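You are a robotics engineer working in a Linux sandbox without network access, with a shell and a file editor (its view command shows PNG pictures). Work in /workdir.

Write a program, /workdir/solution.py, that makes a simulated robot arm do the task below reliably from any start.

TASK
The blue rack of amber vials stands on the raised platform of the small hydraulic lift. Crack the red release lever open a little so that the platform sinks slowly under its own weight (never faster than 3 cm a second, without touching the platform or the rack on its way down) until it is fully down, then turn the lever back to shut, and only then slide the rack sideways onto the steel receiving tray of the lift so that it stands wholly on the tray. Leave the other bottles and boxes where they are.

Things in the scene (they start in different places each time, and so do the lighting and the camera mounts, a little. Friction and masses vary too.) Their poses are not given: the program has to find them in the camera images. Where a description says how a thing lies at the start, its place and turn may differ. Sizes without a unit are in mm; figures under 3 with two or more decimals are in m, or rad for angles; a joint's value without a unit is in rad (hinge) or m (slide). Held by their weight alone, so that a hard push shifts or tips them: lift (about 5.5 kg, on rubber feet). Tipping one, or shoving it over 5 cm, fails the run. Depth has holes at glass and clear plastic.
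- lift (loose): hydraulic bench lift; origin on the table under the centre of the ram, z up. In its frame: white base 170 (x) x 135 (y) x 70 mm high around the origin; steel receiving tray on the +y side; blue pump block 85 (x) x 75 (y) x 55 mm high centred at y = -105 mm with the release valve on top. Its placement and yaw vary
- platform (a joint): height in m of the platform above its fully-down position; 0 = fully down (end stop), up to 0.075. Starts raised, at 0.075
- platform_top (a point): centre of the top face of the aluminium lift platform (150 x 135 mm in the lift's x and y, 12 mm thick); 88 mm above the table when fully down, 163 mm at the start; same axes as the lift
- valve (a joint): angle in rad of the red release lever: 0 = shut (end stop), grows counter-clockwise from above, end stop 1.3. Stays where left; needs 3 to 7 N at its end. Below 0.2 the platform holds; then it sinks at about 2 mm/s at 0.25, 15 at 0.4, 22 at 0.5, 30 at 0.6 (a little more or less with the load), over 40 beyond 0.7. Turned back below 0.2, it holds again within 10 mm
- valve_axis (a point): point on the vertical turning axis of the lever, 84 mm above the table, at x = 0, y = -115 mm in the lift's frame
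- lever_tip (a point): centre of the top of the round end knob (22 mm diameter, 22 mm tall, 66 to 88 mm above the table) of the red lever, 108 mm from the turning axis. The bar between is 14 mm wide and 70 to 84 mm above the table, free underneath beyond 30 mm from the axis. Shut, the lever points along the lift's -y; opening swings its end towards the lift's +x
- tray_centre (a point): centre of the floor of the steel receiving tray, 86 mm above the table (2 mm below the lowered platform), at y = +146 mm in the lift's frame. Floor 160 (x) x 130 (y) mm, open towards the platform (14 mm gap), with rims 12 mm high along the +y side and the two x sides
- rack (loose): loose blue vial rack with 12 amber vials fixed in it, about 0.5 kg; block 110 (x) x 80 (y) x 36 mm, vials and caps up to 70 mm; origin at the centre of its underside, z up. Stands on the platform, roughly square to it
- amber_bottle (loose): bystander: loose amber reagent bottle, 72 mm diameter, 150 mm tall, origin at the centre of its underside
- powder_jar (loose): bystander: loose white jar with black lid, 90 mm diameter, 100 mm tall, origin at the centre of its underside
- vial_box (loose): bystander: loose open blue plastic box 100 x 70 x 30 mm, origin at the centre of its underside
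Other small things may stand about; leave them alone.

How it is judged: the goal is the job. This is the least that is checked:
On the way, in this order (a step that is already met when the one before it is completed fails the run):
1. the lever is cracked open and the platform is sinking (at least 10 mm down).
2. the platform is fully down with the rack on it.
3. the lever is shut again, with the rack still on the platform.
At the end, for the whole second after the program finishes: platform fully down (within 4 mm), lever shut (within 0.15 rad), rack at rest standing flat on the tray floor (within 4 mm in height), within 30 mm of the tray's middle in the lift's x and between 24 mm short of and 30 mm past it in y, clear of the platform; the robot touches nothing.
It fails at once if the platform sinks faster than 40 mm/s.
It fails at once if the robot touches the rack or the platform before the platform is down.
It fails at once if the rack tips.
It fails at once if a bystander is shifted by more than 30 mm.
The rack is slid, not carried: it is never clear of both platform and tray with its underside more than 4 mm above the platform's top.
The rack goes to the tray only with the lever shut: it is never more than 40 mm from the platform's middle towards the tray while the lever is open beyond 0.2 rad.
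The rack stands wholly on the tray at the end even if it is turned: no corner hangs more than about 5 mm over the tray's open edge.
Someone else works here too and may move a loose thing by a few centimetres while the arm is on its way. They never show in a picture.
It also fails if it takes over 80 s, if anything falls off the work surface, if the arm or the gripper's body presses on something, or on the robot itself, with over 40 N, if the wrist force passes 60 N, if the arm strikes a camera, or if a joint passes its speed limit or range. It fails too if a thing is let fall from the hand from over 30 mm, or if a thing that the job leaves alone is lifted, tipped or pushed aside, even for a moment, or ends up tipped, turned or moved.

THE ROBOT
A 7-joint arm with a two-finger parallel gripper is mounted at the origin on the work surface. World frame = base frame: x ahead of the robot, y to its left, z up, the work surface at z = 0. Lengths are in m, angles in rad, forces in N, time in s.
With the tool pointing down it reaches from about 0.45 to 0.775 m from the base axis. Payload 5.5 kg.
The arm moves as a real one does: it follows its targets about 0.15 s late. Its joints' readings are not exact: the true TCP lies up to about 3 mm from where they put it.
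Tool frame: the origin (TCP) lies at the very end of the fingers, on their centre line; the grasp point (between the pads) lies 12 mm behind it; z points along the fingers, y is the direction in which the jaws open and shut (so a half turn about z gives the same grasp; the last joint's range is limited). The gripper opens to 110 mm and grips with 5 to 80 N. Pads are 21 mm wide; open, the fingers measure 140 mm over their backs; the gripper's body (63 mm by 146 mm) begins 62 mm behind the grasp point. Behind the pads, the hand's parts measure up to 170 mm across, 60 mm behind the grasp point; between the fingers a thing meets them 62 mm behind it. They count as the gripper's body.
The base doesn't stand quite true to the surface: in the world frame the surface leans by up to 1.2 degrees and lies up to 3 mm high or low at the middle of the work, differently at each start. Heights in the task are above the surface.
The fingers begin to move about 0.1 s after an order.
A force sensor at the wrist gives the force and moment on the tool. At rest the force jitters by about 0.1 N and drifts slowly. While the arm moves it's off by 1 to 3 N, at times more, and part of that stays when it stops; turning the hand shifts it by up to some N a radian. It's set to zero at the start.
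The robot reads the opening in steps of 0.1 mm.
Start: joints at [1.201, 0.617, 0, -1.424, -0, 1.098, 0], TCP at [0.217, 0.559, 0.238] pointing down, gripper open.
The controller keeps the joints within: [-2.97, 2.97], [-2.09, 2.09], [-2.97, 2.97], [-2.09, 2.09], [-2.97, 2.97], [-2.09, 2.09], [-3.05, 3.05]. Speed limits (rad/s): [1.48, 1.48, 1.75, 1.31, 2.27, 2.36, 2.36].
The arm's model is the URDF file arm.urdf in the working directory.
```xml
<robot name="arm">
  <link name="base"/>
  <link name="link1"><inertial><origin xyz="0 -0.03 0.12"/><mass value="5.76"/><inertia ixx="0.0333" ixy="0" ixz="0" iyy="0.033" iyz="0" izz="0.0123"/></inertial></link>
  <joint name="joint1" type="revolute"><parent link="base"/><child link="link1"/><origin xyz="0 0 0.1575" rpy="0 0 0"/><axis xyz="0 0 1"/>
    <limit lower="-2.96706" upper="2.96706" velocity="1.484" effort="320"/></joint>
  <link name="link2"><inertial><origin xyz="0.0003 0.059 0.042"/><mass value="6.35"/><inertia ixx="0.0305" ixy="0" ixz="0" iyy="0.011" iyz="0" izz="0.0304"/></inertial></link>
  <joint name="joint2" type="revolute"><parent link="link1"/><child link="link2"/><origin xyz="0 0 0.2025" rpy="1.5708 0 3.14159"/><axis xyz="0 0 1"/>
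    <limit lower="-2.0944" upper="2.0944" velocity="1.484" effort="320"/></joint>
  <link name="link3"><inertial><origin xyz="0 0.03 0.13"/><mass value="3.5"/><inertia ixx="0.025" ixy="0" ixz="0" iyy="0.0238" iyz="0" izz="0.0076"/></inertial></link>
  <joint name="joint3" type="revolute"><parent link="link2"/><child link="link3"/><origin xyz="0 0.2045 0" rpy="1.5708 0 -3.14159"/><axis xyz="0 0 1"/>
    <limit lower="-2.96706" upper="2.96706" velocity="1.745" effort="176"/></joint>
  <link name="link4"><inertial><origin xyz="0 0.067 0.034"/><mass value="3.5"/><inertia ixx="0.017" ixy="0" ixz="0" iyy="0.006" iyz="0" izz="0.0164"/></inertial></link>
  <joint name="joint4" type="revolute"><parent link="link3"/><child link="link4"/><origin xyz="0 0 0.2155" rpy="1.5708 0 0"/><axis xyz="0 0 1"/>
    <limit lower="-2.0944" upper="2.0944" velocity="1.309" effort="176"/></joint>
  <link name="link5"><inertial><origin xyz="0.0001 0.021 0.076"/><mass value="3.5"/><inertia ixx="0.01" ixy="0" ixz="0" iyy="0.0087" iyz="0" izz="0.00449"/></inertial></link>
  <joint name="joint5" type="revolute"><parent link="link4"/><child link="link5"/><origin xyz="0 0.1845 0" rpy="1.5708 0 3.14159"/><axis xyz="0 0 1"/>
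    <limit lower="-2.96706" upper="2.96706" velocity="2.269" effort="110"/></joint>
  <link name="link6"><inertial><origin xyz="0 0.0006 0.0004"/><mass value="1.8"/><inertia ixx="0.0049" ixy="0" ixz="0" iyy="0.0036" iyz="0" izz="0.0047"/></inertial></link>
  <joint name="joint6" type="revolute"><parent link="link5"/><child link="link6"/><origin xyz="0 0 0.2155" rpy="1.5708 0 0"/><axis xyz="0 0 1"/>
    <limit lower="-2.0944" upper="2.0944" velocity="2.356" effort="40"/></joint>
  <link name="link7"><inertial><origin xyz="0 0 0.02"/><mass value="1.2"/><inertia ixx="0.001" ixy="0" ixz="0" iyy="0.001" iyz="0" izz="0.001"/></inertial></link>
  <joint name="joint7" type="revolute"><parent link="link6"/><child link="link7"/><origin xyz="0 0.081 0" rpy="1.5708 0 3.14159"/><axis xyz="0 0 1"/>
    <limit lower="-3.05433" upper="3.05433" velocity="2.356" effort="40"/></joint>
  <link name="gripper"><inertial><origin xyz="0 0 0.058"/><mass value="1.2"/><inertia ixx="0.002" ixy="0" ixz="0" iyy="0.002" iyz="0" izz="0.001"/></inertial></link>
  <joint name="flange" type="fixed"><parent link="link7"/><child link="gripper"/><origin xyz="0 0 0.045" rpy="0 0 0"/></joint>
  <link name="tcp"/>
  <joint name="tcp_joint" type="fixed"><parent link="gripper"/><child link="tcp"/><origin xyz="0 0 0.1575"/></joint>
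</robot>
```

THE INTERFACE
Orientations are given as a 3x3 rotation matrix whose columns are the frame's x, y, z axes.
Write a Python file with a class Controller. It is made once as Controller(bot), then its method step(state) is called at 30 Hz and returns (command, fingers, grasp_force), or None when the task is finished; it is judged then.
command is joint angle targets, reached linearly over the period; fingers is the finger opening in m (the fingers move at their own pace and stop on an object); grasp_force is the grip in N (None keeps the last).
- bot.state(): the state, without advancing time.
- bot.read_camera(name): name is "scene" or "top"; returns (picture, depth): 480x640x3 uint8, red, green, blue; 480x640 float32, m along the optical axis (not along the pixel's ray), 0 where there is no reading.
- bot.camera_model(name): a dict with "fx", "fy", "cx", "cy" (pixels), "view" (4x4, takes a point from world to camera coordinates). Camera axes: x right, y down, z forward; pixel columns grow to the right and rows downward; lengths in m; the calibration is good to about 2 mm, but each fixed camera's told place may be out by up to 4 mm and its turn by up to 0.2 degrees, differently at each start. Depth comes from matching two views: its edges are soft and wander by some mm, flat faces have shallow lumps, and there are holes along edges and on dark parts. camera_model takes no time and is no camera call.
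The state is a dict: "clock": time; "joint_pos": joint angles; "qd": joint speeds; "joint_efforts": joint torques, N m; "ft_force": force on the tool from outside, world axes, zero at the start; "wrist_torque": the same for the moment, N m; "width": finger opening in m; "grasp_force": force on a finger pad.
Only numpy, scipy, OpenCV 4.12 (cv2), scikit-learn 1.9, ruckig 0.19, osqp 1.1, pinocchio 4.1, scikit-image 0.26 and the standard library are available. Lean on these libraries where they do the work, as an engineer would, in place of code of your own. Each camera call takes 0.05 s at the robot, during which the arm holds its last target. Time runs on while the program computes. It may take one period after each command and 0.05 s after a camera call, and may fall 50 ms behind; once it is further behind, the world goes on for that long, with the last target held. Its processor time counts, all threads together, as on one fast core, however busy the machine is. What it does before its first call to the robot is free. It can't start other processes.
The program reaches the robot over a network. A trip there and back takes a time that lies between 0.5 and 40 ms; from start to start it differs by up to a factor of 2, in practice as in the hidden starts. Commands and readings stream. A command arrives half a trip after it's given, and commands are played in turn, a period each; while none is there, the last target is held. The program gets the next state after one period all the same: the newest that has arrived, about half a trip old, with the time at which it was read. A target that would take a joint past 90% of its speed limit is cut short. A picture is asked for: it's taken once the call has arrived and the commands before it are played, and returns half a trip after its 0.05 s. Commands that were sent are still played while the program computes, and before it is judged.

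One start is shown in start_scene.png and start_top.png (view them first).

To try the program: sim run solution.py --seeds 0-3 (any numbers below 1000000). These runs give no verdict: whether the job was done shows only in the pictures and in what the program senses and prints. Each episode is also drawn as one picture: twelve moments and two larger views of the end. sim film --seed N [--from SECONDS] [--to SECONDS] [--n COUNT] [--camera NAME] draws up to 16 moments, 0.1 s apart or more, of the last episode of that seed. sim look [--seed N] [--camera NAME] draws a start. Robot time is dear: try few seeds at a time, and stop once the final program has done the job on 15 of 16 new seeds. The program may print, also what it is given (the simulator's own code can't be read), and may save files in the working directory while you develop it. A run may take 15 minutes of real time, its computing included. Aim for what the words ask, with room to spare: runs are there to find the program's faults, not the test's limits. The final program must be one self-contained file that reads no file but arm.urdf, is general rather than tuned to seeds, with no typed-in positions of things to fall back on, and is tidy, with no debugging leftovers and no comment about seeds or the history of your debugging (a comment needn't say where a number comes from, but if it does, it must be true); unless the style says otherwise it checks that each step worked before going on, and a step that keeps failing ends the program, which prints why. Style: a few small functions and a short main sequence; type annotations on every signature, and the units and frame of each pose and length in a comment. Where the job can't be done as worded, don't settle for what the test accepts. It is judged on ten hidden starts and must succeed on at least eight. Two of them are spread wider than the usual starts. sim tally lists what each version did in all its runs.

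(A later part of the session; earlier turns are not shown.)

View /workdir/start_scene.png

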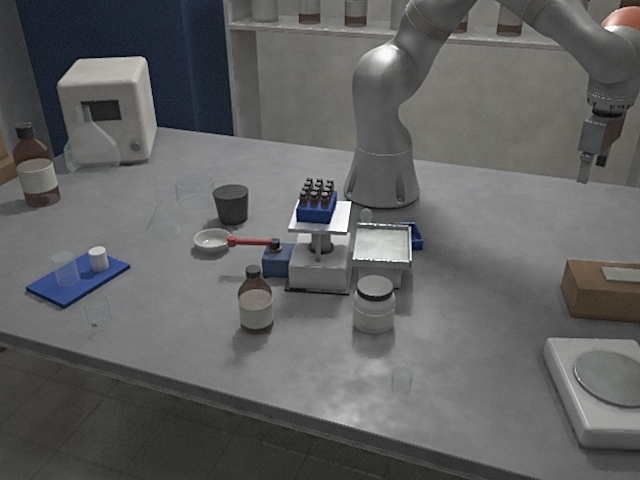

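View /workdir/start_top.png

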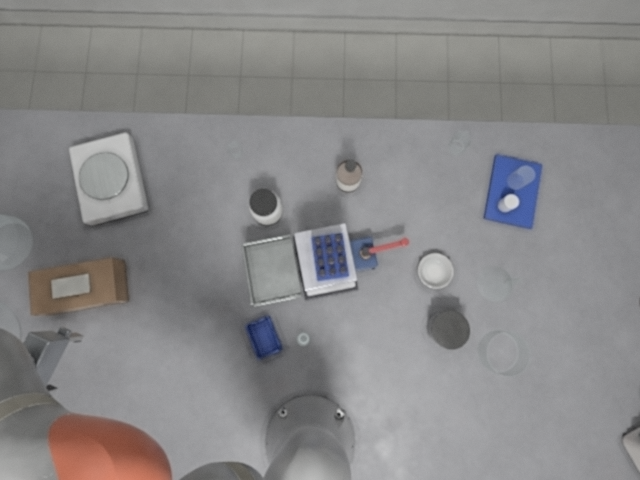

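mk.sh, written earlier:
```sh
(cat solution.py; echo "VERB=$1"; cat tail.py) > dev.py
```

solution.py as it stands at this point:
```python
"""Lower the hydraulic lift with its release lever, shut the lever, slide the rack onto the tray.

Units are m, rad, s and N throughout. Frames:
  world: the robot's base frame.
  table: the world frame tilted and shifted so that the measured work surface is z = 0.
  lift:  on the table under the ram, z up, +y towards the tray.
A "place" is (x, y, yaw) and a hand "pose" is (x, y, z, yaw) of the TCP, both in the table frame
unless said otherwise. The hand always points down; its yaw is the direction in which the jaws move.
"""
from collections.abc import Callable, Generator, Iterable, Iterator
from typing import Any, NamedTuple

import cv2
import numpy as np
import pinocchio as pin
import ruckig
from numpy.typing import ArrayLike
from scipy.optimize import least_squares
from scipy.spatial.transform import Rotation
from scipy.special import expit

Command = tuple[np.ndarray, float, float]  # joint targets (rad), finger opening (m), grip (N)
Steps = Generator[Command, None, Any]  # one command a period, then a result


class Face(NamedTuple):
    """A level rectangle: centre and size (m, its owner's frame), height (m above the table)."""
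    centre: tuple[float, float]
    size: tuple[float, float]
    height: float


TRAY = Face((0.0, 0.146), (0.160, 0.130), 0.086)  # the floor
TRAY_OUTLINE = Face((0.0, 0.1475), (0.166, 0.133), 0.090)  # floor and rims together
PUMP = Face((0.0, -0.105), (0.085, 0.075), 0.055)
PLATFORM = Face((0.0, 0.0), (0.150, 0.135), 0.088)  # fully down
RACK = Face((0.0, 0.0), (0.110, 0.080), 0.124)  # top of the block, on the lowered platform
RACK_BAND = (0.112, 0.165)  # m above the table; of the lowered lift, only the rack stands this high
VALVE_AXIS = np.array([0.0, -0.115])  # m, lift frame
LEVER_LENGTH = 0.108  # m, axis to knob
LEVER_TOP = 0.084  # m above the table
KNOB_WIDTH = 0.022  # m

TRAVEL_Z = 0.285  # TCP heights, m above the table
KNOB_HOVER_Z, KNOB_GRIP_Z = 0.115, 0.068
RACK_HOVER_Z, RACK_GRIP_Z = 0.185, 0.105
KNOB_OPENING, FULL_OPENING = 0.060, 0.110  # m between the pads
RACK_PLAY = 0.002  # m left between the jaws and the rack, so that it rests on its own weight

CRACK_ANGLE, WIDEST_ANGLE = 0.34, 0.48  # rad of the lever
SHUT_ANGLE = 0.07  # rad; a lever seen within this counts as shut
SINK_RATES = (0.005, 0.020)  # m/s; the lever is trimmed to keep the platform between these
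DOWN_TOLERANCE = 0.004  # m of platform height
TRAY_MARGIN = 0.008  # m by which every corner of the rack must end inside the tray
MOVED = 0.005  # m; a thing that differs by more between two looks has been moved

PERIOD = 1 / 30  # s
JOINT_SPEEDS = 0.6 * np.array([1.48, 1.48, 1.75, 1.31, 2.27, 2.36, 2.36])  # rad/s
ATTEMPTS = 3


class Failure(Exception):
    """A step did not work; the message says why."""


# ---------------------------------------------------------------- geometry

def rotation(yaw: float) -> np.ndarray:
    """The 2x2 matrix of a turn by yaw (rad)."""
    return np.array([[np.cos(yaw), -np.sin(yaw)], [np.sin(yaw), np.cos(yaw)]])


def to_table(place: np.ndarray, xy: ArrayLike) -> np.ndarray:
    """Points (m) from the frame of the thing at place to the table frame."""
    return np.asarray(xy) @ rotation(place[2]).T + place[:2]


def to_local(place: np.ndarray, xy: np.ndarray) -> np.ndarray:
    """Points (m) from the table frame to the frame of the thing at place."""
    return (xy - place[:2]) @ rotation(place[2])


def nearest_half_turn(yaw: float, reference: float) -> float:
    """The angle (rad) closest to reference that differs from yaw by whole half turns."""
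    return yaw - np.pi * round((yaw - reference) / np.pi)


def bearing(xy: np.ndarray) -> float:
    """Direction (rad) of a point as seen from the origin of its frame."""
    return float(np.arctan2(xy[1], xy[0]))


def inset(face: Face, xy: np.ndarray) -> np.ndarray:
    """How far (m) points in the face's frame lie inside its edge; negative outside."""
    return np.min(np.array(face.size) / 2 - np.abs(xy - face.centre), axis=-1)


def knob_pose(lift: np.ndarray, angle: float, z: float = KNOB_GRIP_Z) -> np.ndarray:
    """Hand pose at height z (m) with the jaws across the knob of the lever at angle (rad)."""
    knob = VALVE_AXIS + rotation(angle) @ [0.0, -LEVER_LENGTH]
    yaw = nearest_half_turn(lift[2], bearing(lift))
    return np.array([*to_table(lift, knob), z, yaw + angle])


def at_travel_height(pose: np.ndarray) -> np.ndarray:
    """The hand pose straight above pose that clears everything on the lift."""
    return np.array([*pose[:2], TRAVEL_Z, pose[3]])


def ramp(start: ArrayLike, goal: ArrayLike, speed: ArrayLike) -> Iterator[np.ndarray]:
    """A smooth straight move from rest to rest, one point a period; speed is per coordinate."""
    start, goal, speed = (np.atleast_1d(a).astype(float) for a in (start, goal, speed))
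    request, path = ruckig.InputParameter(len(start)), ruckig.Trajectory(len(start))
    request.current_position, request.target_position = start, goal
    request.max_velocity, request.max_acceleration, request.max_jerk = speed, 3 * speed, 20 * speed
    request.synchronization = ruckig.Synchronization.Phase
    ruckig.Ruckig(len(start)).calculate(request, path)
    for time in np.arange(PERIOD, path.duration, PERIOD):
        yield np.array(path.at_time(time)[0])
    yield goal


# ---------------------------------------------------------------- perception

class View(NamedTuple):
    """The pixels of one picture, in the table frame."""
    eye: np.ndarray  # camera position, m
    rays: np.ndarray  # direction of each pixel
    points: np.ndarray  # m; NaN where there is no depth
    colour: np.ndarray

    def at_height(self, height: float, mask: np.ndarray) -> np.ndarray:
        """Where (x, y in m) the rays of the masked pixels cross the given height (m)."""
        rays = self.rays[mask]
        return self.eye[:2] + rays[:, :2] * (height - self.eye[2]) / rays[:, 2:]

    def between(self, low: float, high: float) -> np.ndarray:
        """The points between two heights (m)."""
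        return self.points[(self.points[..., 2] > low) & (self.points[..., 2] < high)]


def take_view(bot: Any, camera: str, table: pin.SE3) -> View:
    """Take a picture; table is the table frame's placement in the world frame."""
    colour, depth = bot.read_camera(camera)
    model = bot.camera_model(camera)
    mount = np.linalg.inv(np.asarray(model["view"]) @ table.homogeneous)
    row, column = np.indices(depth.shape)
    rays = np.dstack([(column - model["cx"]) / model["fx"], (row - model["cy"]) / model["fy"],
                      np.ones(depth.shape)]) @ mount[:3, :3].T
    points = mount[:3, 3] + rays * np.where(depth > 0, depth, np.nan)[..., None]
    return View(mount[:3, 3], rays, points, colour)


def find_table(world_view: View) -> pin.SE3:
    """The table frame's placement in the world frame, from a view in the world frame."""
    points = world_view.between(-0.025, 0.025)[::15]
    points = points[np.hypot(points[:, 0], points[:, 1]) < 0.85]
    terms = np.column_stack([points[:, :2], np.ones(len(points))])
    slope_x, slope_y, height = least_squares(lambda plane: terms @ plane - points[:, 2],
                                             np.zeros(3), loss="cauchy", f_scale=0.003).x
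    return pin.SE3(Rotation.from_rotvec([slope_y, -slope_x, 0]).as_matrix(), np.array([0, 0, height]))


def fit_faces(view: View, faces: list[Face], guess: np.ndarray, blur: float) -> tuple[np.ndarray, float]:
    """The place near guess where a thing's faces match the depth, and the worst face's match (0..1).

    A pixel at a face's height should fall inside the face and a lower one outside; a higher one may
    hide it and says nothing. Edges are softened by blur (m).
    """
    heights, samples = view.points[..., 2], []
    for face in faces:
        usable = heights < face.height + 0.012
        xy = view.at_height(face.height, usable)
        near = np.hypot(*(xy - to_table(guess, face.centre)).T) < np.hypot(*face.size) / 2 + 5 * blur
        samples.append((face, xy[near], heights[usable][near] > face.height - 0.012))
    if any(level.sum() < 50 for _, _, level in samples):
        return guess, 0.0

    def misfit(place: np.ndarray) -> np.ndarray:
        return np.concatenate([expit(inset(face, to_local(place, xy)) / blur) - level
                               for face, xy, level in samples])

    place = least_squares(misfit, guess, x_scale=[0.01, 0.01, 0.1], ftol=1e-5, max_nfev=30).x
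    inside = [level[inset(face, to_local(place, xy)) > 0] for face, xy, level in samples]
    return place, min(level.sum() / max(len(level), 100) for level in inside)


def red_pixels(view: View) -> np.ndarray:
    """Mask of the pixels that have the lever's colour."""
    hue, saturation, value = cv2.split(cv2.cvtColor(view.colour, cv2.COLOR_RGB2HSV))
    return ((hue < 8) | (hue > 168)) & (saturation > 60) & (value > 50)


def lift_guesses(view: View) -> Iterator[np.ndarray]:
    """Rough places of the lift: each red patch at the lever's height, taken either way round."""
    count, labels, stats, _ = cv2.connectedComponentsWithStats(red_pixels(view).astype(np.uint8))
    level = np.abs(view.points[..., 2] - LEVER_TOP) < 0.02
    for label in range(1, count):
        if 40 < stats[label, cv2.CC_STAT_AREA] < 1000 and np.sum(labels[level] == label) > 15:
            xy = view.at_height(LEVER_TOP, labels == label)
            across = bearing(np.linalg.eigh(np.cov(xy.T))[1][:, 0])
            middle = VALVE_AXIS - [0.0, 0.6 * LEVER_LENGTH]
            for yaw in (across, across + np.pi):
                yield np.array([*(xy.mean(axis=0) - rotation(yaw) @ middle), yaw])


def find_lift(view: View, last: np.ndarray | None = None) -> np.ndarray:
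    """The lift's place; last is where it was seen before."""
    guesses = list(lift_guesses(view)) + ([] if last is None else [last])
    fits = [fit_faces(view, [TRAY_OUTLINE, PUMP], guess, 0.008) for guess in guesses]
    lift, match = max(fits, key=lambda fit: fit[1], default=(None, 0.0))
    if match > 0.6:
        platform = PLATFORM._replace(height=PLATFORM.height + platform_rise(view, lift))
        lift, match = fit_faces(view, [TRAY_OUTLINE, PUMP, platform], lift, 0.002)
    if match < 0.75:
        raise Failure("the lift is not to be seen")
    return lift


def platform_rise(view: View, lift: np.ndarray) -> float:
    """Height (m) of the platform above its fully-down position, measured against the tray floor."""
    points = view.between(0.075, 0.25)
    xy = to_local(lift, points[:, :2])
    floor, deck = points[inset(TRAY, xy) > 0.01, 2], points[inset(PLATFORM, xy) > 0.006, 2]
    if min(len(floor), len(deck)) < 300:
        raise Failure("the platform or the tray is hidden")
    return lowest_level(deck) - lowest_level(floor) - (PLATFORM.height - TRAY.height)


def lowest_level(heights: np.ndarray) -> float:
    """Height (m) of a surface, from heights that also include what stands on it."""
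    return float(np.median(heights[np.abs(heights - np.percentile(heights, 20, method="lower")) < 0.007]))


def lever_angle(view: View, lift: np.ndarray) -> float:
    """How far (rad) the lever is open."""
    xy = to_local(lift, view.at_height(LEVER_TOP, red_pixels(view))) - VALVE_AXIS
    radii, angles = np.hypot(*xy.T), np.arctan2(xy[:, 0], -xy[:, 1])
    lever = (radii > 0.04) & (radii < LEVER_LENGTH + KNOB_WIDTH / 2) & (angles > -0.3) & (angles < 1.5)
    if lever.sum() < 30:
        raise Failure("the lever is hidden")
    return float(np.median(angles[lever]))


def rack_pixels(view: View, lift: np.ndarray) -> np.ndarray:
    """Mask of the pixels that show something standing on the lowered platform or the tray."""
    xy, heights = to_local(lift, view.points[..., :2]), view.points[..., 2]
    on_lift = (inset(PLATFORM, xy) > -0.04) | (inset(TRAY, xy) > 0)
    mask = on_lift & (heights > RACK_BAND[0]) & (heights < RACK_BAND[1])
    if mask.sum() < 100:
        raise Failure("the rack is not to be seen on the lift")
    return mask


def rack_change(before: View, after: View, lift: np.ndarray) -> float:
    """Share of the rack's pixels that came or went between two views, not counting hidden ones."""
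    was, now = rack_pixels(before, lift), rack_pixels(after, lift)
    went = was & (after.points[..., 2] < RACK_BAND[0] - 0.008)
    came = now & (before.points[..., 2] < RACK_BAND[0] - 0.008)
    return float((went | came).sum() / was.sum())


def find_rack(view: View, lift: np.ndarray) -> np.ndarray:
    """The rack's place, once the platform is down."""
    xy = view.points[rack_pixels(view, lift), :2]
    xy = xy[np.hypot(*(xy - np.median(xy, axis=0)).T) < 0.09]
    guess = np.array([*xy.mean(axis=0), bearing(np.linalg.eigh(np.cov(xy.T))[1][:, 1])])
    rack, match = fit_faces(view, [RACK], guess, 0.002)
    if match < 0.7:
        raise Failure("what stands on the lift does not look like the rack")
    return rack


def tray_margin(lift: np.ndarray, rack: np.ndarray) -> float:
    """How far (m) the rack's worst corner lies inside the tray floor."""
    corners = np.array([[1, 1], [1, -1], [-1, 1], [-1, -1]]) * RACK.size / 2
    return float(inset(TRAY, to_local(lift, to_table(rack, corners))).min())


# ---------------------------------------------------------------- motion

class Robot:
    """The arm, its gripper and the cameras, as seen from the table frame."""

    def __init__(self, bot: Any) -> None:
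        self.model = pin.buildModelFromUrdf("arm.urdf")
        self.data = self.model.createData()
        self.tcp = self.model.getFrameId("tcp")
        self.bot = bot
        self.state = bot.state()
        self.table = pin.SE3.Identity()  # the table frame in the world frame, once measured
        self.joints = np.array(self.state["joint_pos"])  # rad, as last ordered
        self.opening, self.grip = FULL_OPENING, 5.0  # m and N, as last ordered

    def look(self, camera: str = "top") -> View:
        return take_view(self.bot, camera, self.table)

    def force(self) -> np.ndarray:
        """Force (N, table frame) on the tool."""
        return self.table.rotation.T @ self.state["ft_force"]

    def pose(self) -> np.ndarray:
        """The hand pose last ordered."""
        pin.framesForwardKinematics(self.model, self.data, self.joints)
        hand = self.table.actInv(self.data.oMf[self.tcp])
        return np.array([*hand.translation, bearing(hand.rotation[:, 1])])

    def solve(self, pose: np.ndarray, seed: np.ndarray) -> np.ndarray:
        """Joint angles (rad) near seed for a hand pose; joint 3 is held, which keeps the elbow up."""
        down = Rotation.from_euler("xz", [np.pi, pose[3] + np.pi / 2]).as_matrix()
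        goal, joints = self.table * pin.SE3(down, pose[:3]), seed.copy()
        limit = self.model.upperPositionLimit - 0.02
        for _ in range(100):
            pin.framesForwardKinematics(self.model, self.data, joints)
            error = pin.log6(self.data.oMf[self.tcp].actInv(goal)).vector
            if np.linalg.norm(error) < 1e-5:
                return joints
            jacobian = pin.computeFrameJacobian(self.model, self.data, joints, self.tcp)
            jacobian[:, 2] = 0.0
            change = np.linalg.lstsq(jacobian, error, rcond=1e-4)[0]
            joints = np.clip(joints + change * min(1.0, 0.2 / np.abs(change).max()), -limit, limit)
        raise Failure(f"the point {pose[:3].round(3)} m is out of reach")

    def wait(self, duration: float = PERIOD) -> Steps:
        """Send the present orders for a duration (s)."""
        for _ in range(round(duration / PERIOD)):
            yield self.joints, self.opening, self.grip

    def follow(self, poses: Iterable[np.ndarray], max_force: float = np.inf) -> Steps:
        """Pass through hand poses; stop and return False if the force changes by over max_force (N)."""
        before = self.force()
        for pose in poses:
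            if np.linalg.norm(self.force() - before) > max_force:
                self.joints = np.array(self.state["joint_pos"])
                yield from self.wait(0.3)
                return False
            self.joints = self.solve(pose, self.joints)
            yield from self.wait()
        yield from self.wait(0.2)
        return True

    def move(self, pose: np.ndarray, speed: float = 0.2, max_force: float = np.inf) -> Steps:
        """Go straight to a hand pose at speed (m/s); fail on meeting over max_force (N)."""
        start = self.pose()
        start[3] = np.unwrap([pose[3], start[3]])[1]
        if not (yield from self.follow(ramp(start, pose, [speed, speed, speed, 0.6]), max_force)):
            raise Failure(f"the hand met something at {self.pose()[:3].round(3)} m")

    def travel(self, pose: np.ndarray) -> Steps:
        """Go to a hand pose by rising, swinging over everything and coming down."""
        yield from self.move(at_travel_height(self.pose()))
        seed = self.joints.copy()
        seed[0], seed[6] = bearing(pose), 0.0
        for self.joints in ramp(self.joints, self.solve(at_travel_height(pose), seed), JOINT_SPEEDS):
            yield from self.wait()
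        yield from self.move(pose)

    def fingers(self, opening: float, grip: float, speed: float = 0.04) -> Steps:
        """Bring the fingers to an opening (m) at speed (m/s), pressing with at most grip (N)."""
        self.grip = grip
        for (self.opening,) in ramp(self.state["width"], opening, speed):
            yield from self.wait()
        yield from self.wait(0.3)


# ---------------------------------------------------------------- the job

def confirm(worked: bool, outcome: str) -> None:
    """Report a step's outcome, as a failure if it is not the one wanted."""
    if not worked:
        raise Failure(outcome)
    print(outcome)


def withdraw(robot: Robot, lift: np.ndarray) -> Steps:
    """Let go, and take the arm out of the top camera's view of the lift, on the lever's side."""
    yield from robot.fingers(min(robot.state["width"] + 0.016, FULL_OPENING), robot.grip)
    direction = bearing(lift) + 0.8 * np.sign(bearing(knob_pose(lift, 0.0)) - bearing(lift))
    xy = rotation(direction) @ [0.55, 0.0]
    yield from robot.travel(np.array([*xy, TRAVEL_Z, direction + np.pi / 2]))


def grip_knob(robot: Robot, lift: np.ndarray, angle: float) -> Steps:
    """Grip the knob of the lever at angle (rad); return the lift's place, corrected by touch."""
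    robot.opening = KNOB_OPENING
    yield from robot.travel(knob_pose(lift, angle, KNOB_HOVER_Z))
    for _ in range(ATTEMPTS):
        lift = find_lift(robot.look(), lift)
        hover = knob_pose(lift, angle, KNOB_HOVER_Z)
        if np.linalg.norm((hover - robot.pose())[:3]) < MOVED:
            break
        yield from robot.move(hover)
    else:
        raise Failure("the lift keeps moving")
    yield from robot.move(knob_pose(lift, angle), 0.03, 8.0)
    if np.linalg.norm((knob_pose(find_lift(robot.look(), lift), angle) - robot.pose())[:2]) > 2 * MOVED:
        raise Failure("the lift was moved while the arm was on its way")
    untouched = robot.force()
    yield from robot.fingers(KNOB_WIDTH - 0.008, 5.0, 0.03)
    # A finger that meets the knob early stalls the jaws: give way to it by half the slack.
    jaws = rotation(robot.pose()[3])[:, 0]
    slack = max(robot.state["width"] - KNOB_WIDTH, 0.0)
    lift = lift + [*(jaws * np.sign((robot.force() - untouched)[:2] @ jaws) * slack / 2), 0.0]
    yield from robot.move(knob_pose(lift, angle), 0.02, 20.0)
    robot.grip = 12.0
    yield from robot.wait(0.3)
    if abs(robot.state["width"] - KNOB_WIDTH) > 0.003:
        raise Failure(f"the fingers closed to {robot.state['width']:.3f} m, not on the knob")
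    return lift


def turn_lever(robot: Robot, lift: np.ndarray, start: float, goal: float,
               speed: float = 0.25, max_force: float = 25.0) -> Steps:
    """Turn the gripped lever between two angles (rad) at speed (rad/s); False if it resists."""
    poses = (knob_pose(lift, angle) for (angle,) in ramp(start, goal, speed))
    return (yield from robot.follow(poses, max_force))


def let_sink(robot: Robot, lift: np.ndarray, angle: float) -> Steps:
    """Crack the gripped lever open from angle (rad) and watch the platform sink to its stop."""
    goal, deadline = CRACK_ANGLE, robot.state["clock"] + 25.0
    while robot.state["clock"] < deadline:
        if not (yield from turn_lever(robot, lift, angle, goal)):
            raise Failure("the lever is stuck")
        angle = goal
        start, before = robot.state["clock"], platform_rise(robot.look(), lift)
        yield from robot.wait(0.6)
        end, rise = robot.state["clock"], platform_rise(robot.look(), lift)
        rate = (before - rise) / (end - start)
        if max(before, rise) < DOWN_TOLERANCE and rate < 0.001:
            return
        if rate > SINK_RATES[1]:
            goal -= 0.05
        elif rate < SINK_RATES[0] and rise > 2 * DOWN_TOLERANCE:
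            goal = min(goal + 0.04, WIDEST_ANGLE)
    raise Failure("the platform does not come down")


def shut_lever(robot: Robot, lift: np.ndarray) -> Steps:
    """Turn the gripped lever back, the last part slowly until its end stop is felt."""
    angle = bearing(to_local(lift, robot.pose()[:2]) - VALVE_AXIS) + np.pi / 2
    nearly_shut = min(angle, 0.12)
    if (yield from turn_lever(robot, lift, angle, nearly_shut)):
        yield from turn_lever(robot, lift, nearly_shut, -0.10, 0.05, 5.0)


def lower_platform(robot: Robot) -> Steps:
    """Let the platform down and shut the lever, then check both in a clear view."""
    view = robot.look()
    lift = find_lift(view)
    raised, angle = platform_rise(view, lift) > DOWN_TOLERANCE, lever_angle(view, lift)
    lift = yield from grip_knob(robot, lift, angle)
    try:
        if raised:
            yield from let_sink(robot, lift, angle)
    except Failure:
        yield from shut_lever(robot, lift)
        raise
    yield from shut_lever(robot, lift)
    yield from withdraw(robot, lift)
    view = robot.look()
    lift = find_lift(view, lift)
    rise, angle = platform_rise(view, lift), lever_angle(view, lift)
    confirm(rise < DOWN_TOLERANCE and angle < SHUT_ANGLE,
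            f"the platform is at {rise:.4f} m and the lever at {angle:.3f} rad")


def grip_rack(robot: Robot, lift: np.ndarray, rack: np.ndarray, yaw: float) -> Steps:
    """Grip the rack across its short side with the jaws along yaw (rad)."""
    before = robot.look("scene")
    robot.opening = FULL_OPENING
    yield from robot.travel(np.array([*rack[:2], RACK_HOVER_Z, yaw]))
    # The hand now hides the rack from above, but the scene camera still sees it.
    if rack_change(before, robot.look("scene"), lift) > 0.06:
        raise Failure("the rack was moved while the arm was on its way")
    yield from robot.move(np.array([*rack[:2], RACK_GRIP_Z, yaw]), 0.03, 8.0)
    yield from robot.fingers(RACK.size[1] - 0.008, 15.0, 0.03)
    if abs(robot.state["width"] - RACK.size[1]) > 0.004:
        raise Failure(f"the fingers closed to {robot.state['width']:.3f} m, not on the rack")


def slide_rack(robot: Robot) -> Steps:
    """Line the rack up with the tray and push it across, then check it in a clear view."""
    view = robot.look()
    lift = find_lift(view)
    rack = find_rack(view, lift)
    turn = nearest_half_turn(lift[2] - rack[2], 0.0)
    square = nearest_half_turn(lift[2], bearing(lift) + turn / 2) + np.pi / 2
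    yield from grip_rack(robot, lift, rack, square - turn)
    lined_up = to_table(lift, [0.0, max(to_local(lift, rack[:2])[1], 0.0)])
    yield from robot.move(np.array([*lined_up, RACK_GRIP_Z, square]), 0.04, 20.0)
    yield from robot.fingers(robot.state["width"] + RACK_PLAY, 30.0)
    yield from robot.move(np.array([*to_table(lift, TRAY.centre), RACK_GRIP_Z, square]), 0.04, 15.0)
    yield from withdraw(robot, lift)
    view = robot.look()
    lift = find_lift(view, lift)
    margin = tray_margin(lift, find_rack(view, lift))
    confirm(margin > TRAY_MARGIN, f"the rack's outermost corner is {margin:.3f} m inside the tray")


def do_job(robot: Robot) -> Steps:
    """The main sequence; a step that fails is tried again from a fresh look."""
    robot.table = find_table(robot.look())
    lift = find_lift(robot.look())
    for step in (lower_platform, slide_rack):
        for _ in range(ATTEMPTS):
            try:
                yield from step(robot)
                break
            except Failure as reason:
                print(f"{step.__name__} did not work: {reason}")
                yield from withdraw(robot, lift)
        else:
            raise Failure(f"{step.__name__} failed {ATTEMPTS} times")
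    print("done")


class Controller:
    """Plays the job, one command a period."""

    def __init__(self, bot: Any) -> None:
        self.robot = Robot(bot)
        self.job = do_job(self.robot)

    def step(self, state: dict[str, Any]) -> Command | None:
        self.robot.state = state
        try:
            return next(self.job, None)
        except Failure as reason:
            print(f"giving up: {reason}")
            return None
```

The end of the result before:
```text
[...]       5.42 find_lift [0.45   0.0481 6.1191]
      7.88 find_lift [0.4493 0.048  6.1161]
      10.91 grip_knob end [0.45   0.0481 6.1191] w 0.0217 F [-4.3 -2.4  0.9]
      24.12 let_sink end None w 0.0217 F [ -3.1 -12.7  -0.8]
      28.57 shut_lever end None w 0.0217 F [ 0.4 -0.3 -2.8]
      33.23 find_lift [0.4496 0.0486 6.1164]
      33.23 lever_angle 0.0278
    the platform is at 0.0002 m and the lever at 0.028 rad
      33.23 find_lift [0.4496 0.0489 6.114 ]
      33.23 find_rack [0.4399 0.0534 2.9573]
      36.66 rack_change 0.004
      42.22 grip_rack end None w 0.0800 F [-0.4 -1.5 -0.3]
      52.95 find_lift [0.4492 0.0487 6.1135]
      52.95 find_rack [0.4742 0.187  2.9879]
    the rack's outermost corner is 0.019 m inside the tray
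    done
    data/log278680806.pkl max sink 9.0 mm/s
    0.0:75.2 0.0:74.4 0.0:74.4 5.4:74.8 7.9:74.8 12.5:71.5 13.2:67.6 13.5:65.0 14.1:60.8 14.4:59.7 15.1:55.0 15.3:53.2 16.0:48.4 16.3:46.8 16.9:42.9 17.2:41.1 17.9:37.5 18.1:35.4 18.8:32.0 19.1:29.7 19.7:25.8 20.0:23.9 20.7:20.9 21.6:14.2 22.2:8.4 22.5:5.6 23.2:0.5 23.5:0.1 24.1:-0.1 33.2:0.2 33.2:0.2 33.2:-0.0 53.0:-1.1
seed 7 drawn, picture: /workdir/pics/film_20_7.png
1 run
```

```bash
cd /workdir; time sim look --seed 100 --camera top; for i in $(seq 101 159); do sim look --seed $i --camera top >/dev/null; done; ls pics | grep -v film | head -3
```

```text
picture: /workdir/pics/look_1.png
look_1.png
look_10.png
look_11.png

real	0m2.325s
user	0m0.041s
sys	0m0.010s
```

```bash
cd /workdir; python - <<'E'
import cv2,numpy as np
ims=[]
for i in range(60):
    im=cv2.imread(f'pics/look_{i+1}.png'); im=cv2.resize(im,(640,480))
    im=cv2.resize(im[100:380,150:490],None,fx=.7,fy=.7,interpolation=cv2.INTER_AREA); cv2.putText(im,str(100+i),(2,14),0,.5,(0,255,255),1); ims.append(im)
ims+=[ims[0]*0]*4
cv2.imwrite('m.png',np.vstack([np.hstack(ims[k:k+8]) for k in range(0,64,8)]))
E
```

View /workdir/m.png

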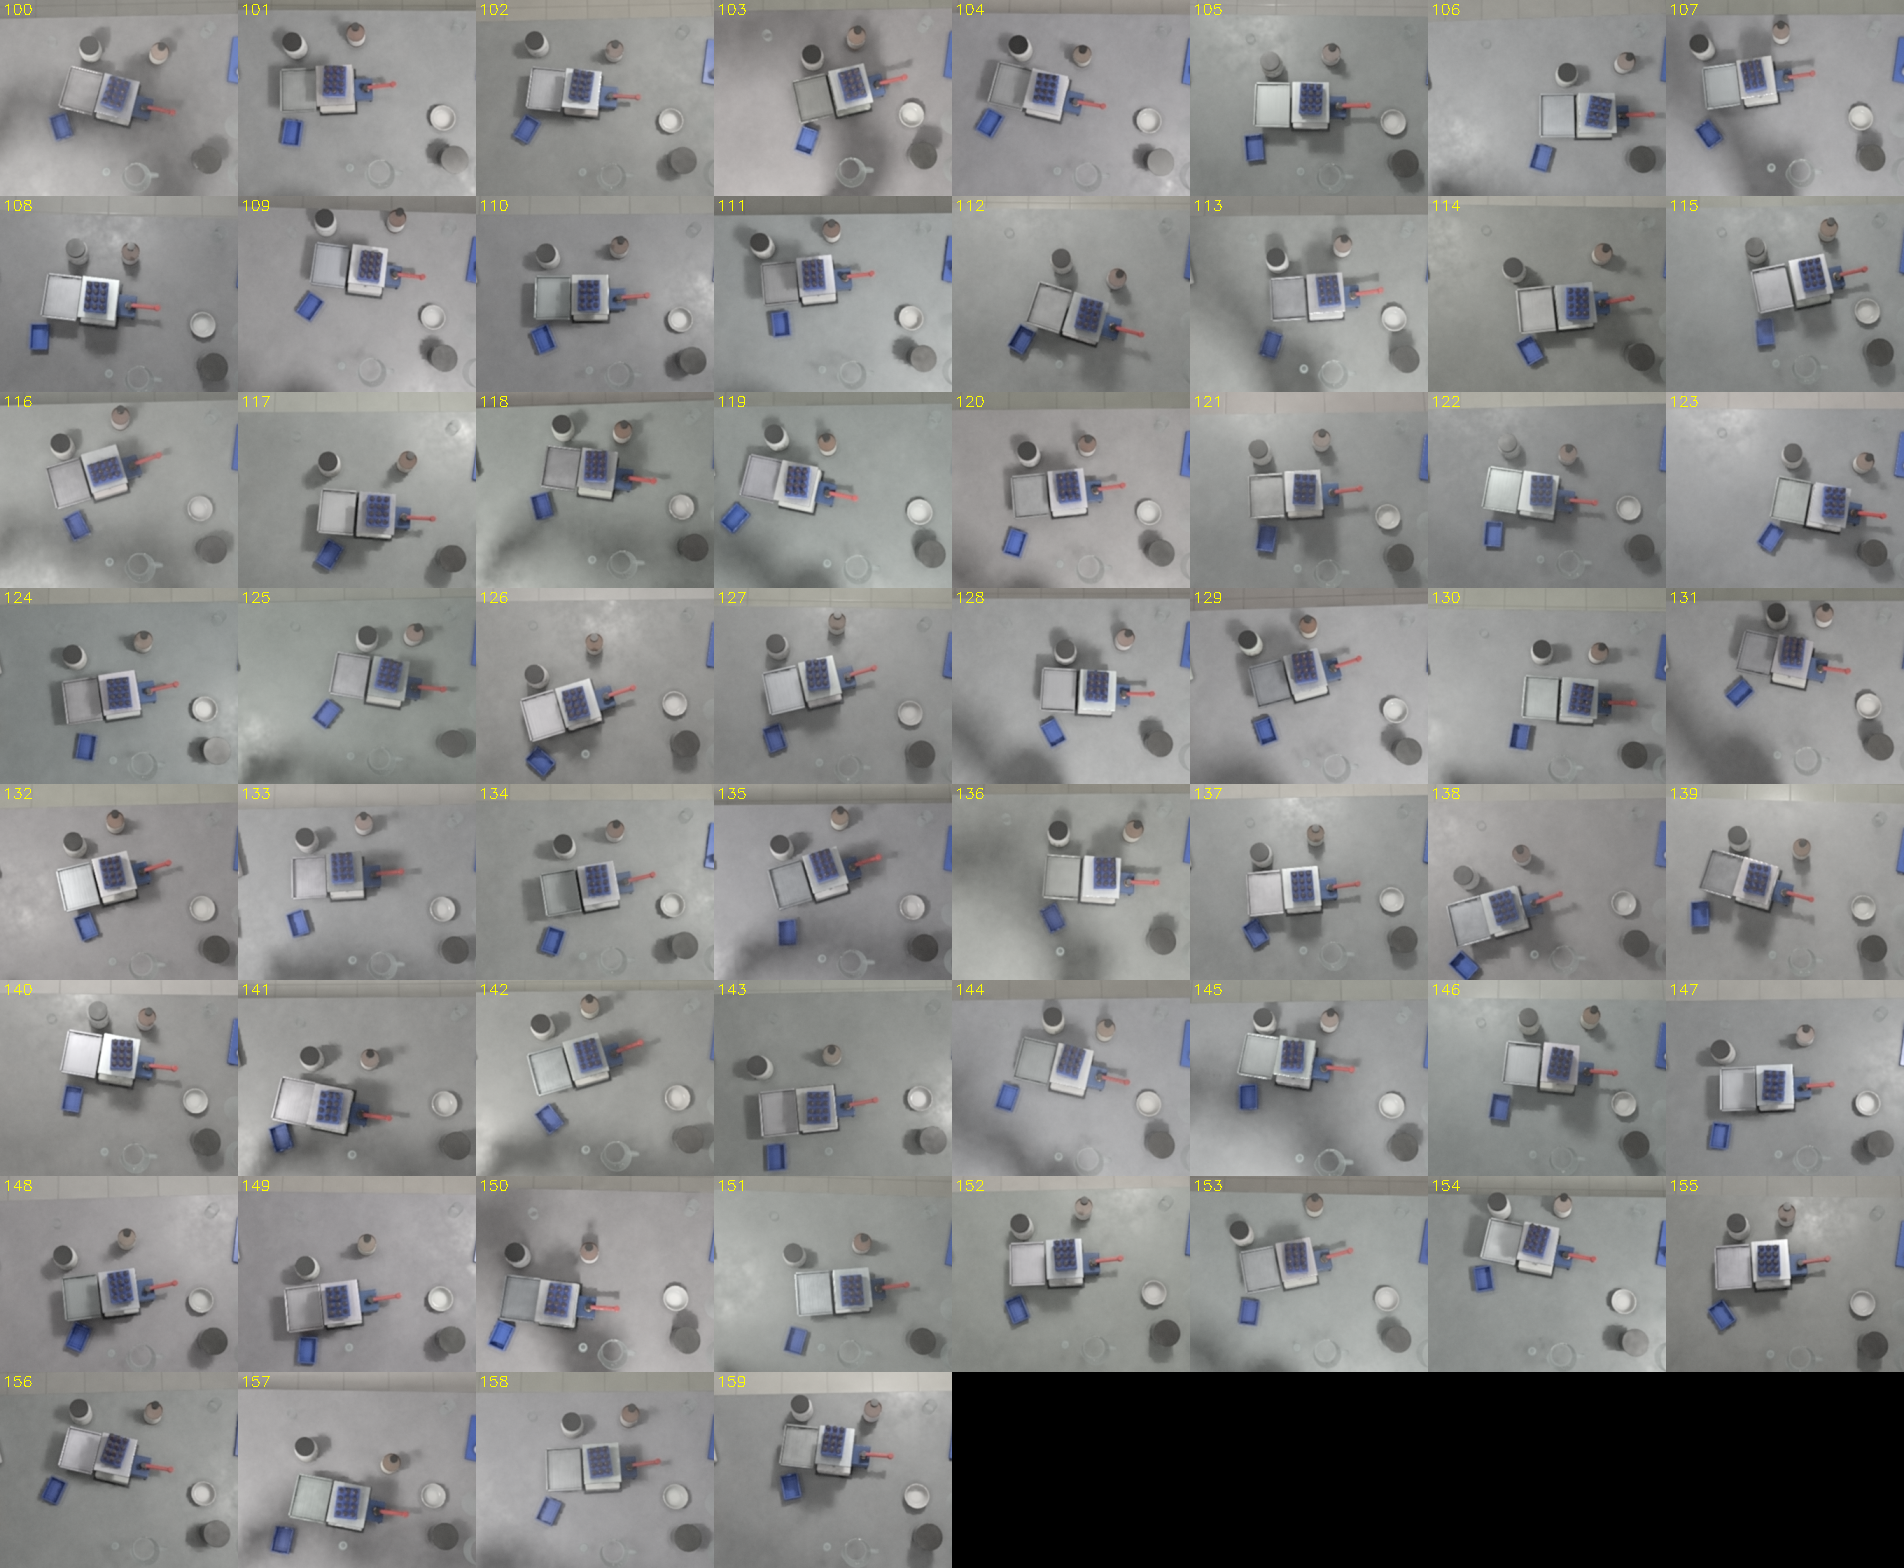

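```bash
cd /workdir; python - <<'E'
s=open('solution.py').read()
def rep(a,b):
    global s
    assert s.count(a)==1,a
    s=s.replace(a,b)
rep("CRACK_ANGLE, WIDEST_ANGLE = 0.34, 0.48","CRACK_ANGLE, WIDEST_ANGLE = 0.38, 0.50")
rep("SHUT_ANGLE = 0.07","SHUT_ANGLE = 0.09")
rep("(0.005, 0.020)","(0.007, 0.020)")
rep("unless said otherwise. The hand always points down; its yaw","unless said otherwise. The hand points down; its yaw")
rep("PERIOD = 1 / 30  # s\n","PERIOD = 1 / 30  # s\nWRIST_TO_TCP = 0.2835  # m\nNEAREST_WRIST = 0.425  # m from the base axis; the elbow folds little further\n")
rep('''        down = Rotation.from_euler("xz", [np.pi, pose[3] + np.pi / 2]).as_matrix()
        goal, joints = self.table * pin.SE3(down, pose[:3]), seed.copy()
''','''        goal, joints = self.table * tool_frame(pose), seed.copy()
''')
rep("def ramp(",'''def tool_frame(pose: np.ndarray) -> pin.SE3:
    """The tool's placement in the table frame; close to the base, the wrist leans outwards."""
    down = Rotation.from_euler("xz", [np.pi, pose[3] + np.pi / 2])
    reach = np.hypot(*pose[:2])
    lean = max(NEAREST_WRIST - reach, 0.0) / WRIST_TO_TCP
    outwards = Rotation.from_rotvec(np.array([-pose[1], pose[0], 0.0]) * lean / reach)
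    return pin.SE3((outwards * down).as_matrix(), pose[:3])


def ramp(''')
rep('KNOB_WIDTH) > 0.003','KNOB_WIDTH) > 0.004')
open('solution.py','w').write(s)
E
sh mk.sh 1; for s in 141 157 138; do sim run dev.py --seeds $s-$s | cut -c1-200; done
python - <<'E'
# sensitivity of the moved-rack test: shift the rack's pixels in a recorded scene view
import pickle,numpy as np
L,vs,_=pickle.load(open('data/log457253827.pkl','rb'))
a,b=[v[3].astype(float) for v in vs if v[1]=='scene']
import cv2
m=((a>.112)&(a<.165)).astype('u1');n,l,st,c=cv2.connectedComponentsWithStats(cv2.dilate(m,np.ones((7,7))))
k=min(range(1,n),key=lambda k:np.hypot(*(c[k]-[312,220])));reg=cv2.dilate((l==k).astype('u1'),np.ones((21,21)))>0
for dv,du in((0,0),(0,4),(0,8),(2,0),(-2,0),(5,0),(-5,0)):
    bb=np.roll(b,(dv,du),(0,1));was=reg&(m>0);now=reg&(bb>.112)&(bb<.165)
    print(dv,du,was.sum(),round(((was&(bb<.104))|(now&(a<.104))).sum()/was.sum(),3))
E
```

```text
seed 141: ran (51.89 s, 1.25 s of it while the program computed)
  peaks (forces smoothed over 0.04 s; joint_speed as a share of its limit): {'wrist_N': 12.19, 'joint_speed': 0.6}
  printed:
      0.00 find_lift [0.4502 0.1056 6.0879]
      0.00 find_lift [0.4504 0.1059 6.0901]
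      0.00 lever_angle 0.0668
      5.15 find_lift [0.4503 0.1057 6.0886]
      7.59 find_lift [0.4501 0.1056 6.0868]
      10.67 grip_knob end [0.4503 0.1057 6.0886] w 0.0217 F [11.  -2.  -3.1]
      21.41 let_sink end None w 0.0217 F [  5.3 -11.8   1.5]
      26.02 shut_lever end None w 0.0217 F [ 9.3 -1.  -4.5]
      30.82 find_lift [0.4497 0.1061 6.0896]
      30.82 lever_angle 0.0352
    the platform is at 0.0008 m and the lever at 0.035 rad
      30.82 find_lift [0.4501 0.1056 6.0886]
      30.82 find_rack [0.4463 0.0973 3.0304]
      34.13 rack_change 0.0114
      39.71 grip_rack end None w 0.0799 F [3.  3.  0.2]
      50.31 find_lift [0.4504 0.1054 6.0925]
      50.31 find_rack [0.4786 0.244  2.9609]
    the rack's outermost corner is 0.020 m inside the tray
    done
    data/log783293907.pkl max sink 10.3 mm/s
    0.0:75.4 0.0:75.3 0.0:75.4 5.2:75.4 7.6:75.1 12.6:70.7 13.3:66.8 14.2:58.7 14.8:52.0 15.1:49.5 15.8:43.2 16.1:39.9 16.7:34.8 17.0:31.8 17.7:25.6 17.9:22.7 18.6:17.1 18.9:14.3 19.5:8.9 19.8:5.8 20.
seed 141 drawn, picture: /workdir/pics/film_21_141.png
1 run
seed 157: ran (52.04 s, 1.22 s of it while the program computed)
  peaks (forces smoothed over 0.04 s; joint_speed as a share of its limit): {'wrist_N': 12.18, 'joint_speed': 0.6}
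  printed:
      0.00 find_lift [4.2850e-01 3.4000e-03 6.0966e+00]
      0.00 find_lift [4.2830e-01 3.1000e-03 6.0954e+00]
      0.00 lever_angle 0.097
      5.32 find_lift [4.2900e-01 3.7000e-03 6.1017e+00]
      7.74 find_lift [4.2800e-01 3.1000e-03 6.0965e+00]
      10.76 grip_knob end [4.2900e-01 3.7000e-03 6.1017e+00] w 0.0217 F [-6.9  1.3  1. ]
      21.68 let_sink end None w 0.0217 F [-6.4 -5.8  1.6]
      26.40 shut_lever end None w 0.0217 F [-0.9  3.4 -3.8]
      31.00 find_lift [4.2850e-01 2.7000e-03 6.0952e+00]
      31.00 lever_angle 0.0242
    the platform is at 0.0004 m and the lever at 0.024 rad
      31.00 find_lift [4.2840e-01 2.6000e-03 6.0988e+00]
      31.00 find_rack [ 0.4306  0.0065 -3.2733]
      34.35 rack_change 0.021
      39.92 grip_rack end None w 0.0799 F [-2.5 -0.3 -0.3]
      50.39 find_lift [4.2780e-01 2.8000e-03 6.0918e+00]
      50.39 find_rack [0.4552 0.1385 2.9578]
    the rack's outermost corner is 0.017 m inside the tray
    done
    data/log138434267.pkl max sink 9.8 mm/s
    0.0:75.2 0.0:74.8 0.0:74.8 5.3:74.5 7.7:74.8 12.6:69.4 13.2:63.1 13.5:60.3 14.2:54.7 14.5:51.7 15.1:45.6 15.4:43.6 16.1:37.9 16.3:35.4 17.0:29.3 17.3:27.3 17.9:21.5 18.2:18.6 18.9:13.5 19.1:10.6 1
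seed 157 drawn, picture: /workdir/pics/film_22_157.png
1 run
seed 138: ran (51.64 s, 1.17 s of it while the program computed)
  peaks (forces smoothed over 0.04 s; joint_speed as a share of its limit): {'wrist_N': 14.22, 'joint_speed': 0.6}
  printed:
      0.00 find_lift [0.4461 0.1357 0.2635]
      0.00 find_lift [0.4471 0.1359 0.2588]
      0.00 lever_angle 0.0642
      4.90 find_lift [0.4464 0.1358 0.2612]
      7.33 find_lift [0.4463 0.1361 0.2581]
      10.35 grip_knob end [0.4464 0.1358 0.2612] w 0.0217 F [ 2.3 -1.2 -1.8]
      21.09 let_sink end None w 0.0217 F [ 0.3 -8.5  0.2]
      25.91 shut_lever end None w 0.0217 F [ 2.5 -0.5 -4. ]
      30.44 find_lift [0.4466 0.1359 0.2616]
      30.44 lever_angle 0.0166
    the platform is at 0.0013 m and the lever at 0.017 rad
      30.44 find_lift [0.4464 0.1361 0.2642]
      30.44 find_rack [ 0.4525  0.1265 -2.8684]
      33.76 rack_change 0.0339
      39.33 grip_rack end None w 0.0802 F [-0.1 -1.1  0.1]
      50.07 find_lift [0.4463 0.1359 0.2633]
      50.07 find_rack [ 0.4095  0.2736 -2.8817]
    the rack's outermost corner is 0.021 m inside the tray
    done
    data/log608413053.pkl max sink 10.6 mm/s
    0.0:76.0 0.0:76.0 0.0:76.0 4.9:76.0 7.3:75.8 12.3:71.8 13.0:67.3 13.9:59.9 14.5:53.3 14.8:50.8 15.5:44.7 15.8:42.2 16.4:36.3 16.7:34.4 17.3:27.6 17.6:25.1 18.3:19.6 18.6:16.9 19.2:11.1 19.5:9.1 20
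seed 138 drawn, picture: /workdir/pics/film_23_138.png
1 run
0 0 699 0.007
0 4 699 0.134
0 8 699 0.296
2 0 699 0.003
-2 0 699 0.01
5 0 699 0.136
-5 0 699 0.159
```

```bash
cd /workdir; sed -i 's/lift) > 0.06:/lift) > 0.10:/' solution.py; sh mk.sh 1; cat dev.py - > fault.py <<'E'
_fl=find_lift; _fr=find_rack; _n=[0,0]
def find_lift(*a):
    _n[0]+=1
    return _fl(*a)+(np.array([.03,-.03,.05]) if _n[0]<=2 else 0)
def find_rack(*a):
    _n[1]+=1
    return _fr(*a)+(np.array([0,.028,0]) if _n[1]<=1 else 0)
E
sim run fault.py --seeds 112-112 | cut -c1-200
```

```text
seed 112: stopped at 38.81 s: the force at the wrist passed 60 N (38.81 s, 1.08 s of it while the program computed)
  peaks (forces smoothed over 0.04 s; joint_speed as a share of its limit): {'wrist_N': 61.42, 'joint_speed': 0.6}
  printed:
      0.00 find_lift [ 0.4535 -0.066   5.9875]
      0.00 find_lift [ 0.454  -0.0664  5.9892]
    lower_platform did not work: the lever is hidden
      5.17 find_lift [ 0.4534 -0.0664  5.9876]
      5.17 lever_angle 0.0724
      8.44 find_lift [ 0.4535 -0.0667  5.9853]
      10.86 find_lift [ 0.4535 -0.066   5.9881]
      13.89 grip_knob end [ 0.4535 -0.0667  5.9853] w 0.0217 F [ 4.8 -2.3 -2.8]
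      24.61 let_sink end None w 0.0216 F [ -4.5 -12.7  -0.4]
      28.86 shut_lever end None w 0.0217 F [ 3.3 -0.3 -4.1]
      33.46 find_lift [ 0.4528 -0.067   5.989 ]
      33.46 lever_angle 0.0375
    the platform is at 0.0002 m and the lever at 0.038 rad
      33.46 find_lift [ 0.4531 -0.0673  5.9886]
      33.46 find_rack [ 0.4572 -0.0764  2.8915]
      36.88 rack_change 0.0016
seed 112 drawn, picture: /workdir/pics/film_24_112.png
1 run
```

```bash
cd /workdir; python - <<'E'
s=open('solution.py').read()
def rep(a,b):
    global s
    assert s.count(a)==1,a
    s=s.replace(a,b)
rep("    def travel(",'''    def descend(self, pose: np.ndarray, top: float) -> Steps:
        """Come down to a hand pose beside a thing of height top (m), slowly enough to stop on it."""
        yield from self.move(at_height(pose, top + 0.009))
        yield from self.move(pose, 0.011, 4.0)

    def travel(''')
rep('''def at_travel_height(pose: np.ndarray) -> np.ndarray:
    """The hand pose straight above pose that clears everything on the lift."""
    return np.array([*pose[:2], TRAVEL_Z, pose[3]])''','''def at_height(pose: np.ndarray, z: float) -> np.ndarray:
    """The same hand pose at z (m above the table)."""
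    return np.array([*pose[:2], z, pose[3]])''')
rep("at_travel_height(self.pose())","at_height(self.pose(), TRAVEL_Z)")
rep("at_travel_height(pose)","at_height(pose, TRAVEL_Z)")
s=s.replace("view.at_height(","view.crossings(");rep("def at_height(self,","def crossings(self,")
rep("robot.move(knob_pose(lift, angle), 0.03, 8.0)","robot.descend(knob_pose(lift, angle), KNOB_TOP)")
rep("robot.move(np.array([*rack[:2], RACK_GRIP_Z, yaw]), 0.03, 8.0)","robot.descend(np.array([*rack[:2], RACK_GRIP_Z, yaw]), VIAL_TOP)")
rep("LEVER_TOP = 0.084  # m above the table","LEVER_TOP, KNOB_TOP = 0.084, 0.088  # m above the table")
rep("RACK_BAND = (","VIAL_TOP = 0.158  # m above the table, on the lowered platform\nRACK_BAND = (")
rep("speed: float = 0.04) -> Steps","speed: float = 0.15) -> Steps")
rep("5.0, 0.03)","5.0, 0.045)");rep("15.0, 0.03)","15.0, 0.045)")
rep("square]), 0.04, 15.0)","square]), 0.04, 10.0)")
open('solution.py','w').write(s)
E
sh mk.sh 1; cat dev.py - > fault.py <<'E'
_fr=find_rack; _n=[0,0]; _gk=grip_knob
def grip_knob(r,l,a): return (yield from _gk(r,l+[.03,-.03,.05],a))
def find_rack(*a):
    _n[1]+=1
    return _fr(*a)+(np.array([0,.028,0]) if _n[1]<=1 else 0)
E
sim run fault.py --seeds 112-112 | cut -c1-200
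```

```text
seed 112: stopped at 38.07 s: the force at the wrist passed 60 N (38.07 s, 1.19 s of it while the program computed)
  peaks (forces smoothed over 0.04 s; joint_speed as a share of its limit): {'wrist_N': 68.85, 'joint_speed': 0.6}
  printed:
      0.00 find_lift [ 0.4535 -0.066   5.9875]
      0.00 find_lift [ 0.4539 -0.0661  5.9877]
      0.00 lever_angle 0.0689
      5.48 find_lift [ 0.4539 -0.0668  5.9883]
      6.62 find_lift [ 0.4538 -0.0664  5.987 ]
      9.05 find_lift [ 0.4534 -0.0667  5.988 ]
      12.08 grip_knob end [ 0.4538 -0.0664  5.987 ] w 0.0217 F [ 4.6 -2.  -2.6]
      23.74 let_sink end None w 0.0216 F [ -4.8 -11.6  -0.4]
      28.12 shut_lever end None w 0.0217 F [ 3.7 -0.7 -4.6]
      32.73 find_lift [ 0.4533 -0.0673  5.9839]
      32.73 lever_angle 0.0439
    the platform is at 0.0010 m and the lever at 0.044 rad
      32.73 find_lift [ 0.4531 -0.0674  5.9899]
      32.73 find_rack [ 0.4574 -0.077   2.9023]
      36.14 rack_change 0.0095
seed 112 drawn, picture: /workdir/pics/film_25_112.png
1 run
Traceback (most recent call last):
  File "<stdin>", line 25, in <module>
  File "<stdin>", line 4, in rep
AssertionError: 5.0, 0.03)
```

```bash
cd /workdir; set -e; python - <<'E'
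s=open('solution.py').read()
def rep(a,b):
    global s
    assert s.count(a)==1,a
    s=s.replace(a,b)
s=s.replace("view.at_height(","view.crossings(");rep("def at_height(self,","def crossings(self,")
rep("    def travel(",'''    def descend(self, pose: np.ndarray, top: float) -> Steps:
        """Come down to a hand pose beside a thing of height top (m), slowly enough to stop on it."""
        yield from self.move(at_height(pose, top + 0.009))
        yield from self.move(pose, 0.011, 4.0)

    def travel(''')
rep('''def at_travel_height(pose: np.ndarray) -> np.ndarray:
    """The hand pose straight above pose that clears everything on the lift."""
    return np.array([*pose[:2], TRAVEL_Z, pose[3]])''','''def at_height(pose: np.ndarray, z: float) -> np.ndarray:
    """The same hand pose at z (m above the table)."""
    return np.array([*pose[:2], z, pose[3]])''')
rep("at_travel_height(self.pose())","at_height(self.pose(), TRAVEL_Z)")
rep("at_travel_height(pose)","at_height(pose, TRAVEL_Z)")
rep("robot.move(knob_pose(lift, angle), 0.03, 8.0)","robot.descend(knob_pose(lift, angle), KNOB_TOP)")
rep("robot.move(np.array([*rack[:2], RACK_GRIP_Z, yaw]), 0.03, 8.0)","robot.descend(np.array([*rack[:2], RACK_GRIP_Z, yaw]), VIAL_TOP)")
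rep("LEVER_TOP = 0.084  # m above the table","LEVER_TOP, KNOB_TOP = 0.084, 0.088  # m above the table")
rep("RACK_BAND = (","VIAL_TOP = 0.158  # m above the table, on the lowered platform\nRACK_BAND = (")
rep("speed: float = 0.04) -> Steps","speed: float = 0.15) -> Steps")
rep(" 5.0, 0.03)"," 5.0, 0.045)");rep("15.0, 0.03)","15.0, 0.045)")
rep("square]), 0.04, 15.0)","square]), 0.04, 10.0)")
open('solution.py','w').write(s)
E
sh mk.sh 1; tail -n 5 fault.py > inj.py; cat dev.py inj.py > fault.py
sim run fault.py --seeds 112-112 | cut -c1-200
```

```text
seed 112: ran (67.66 s, 1.62 s of it while the program computed)
  peaks (forces smoothed over 0.04 s; joint_speed as a share of its limit): {'wrist_N': 38.6, 'joint_speed': 0.6}
  printed:
      0.00 find_lift [ 0.4535 -0.066   5.9875]
      0.00 find_lift [ 0.4538 -0.0663  5.9896]
      0.00 lever_angle 0.0657
      5.42 find_lift [ 0.4542 -0.0665  5.99  ]
      6.56 find_lift [ 0.4545 -0.0666  5.9961]
      10.78 find_lift [ 0.4537 -0.0664  5.9836]
      13.38 grip_knob end [ 0.4545 -0.0666  5.9961] w 0.0216 F [-3.3 -1.   0.7]
      24.43 let_sink end None w 0.0216 F [-5.9 -6.1  1.4]
      29.12 shut_lever end None w 0.0217 F [ 3.3 -0.8 -4.5]
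      33.38 find_lift [ 0.4535 -0.0666  5.9872]
      33.38 lever_angle 0.0351
    the platform is at 0.0005 m and the lever at 0.035 rad
      33.38 find_lift [ 0.453  -0.067   5.9875]
      33.38 find_rack [ 0.4581 -0.0761  2.896 ]
      36.80 rack_change 0.0114
    slide_rack did not work: the hand met something at [ 0.458 -0.048  0.145] m
      43.87 find_lift [ 0.4537 -0.0673  5.9927]
      43.87 find_rack [ 0.4581 -0.0774  2.8815]
      46.97 rack_change 0.0096
      55.81 grip_rack end None w 0.0802 F [-0.4 -1.6  0.1]
      66.04 find_lift [ 0.4536 -0.067   5.9887]
      66.04 find_rack [0.4959 0.0731 2.8526]
    the rack's outermost corner is 0.024 m inside the tray
    done
    data/log431466337.pkl max sink 9.5 mm/s
    0.0:75.2 0.0:75.1 0.0:75.2 5.4:75.8 6.6:75.2 10.8:75.4 15.3:69.0 16.0:63.7 16.3:60.7 16.9:55.7 17.2:52.5 17.9:46.3 18.2:44.2 18.8:38.7 19.1:36.7 19.7:30.6 20.0:28.6 20.7:22.4 21.0:20.3 21.6:14.6 2
seed 112 drawn, picture: /workdir/pics/film_26_112.png
1 run
```

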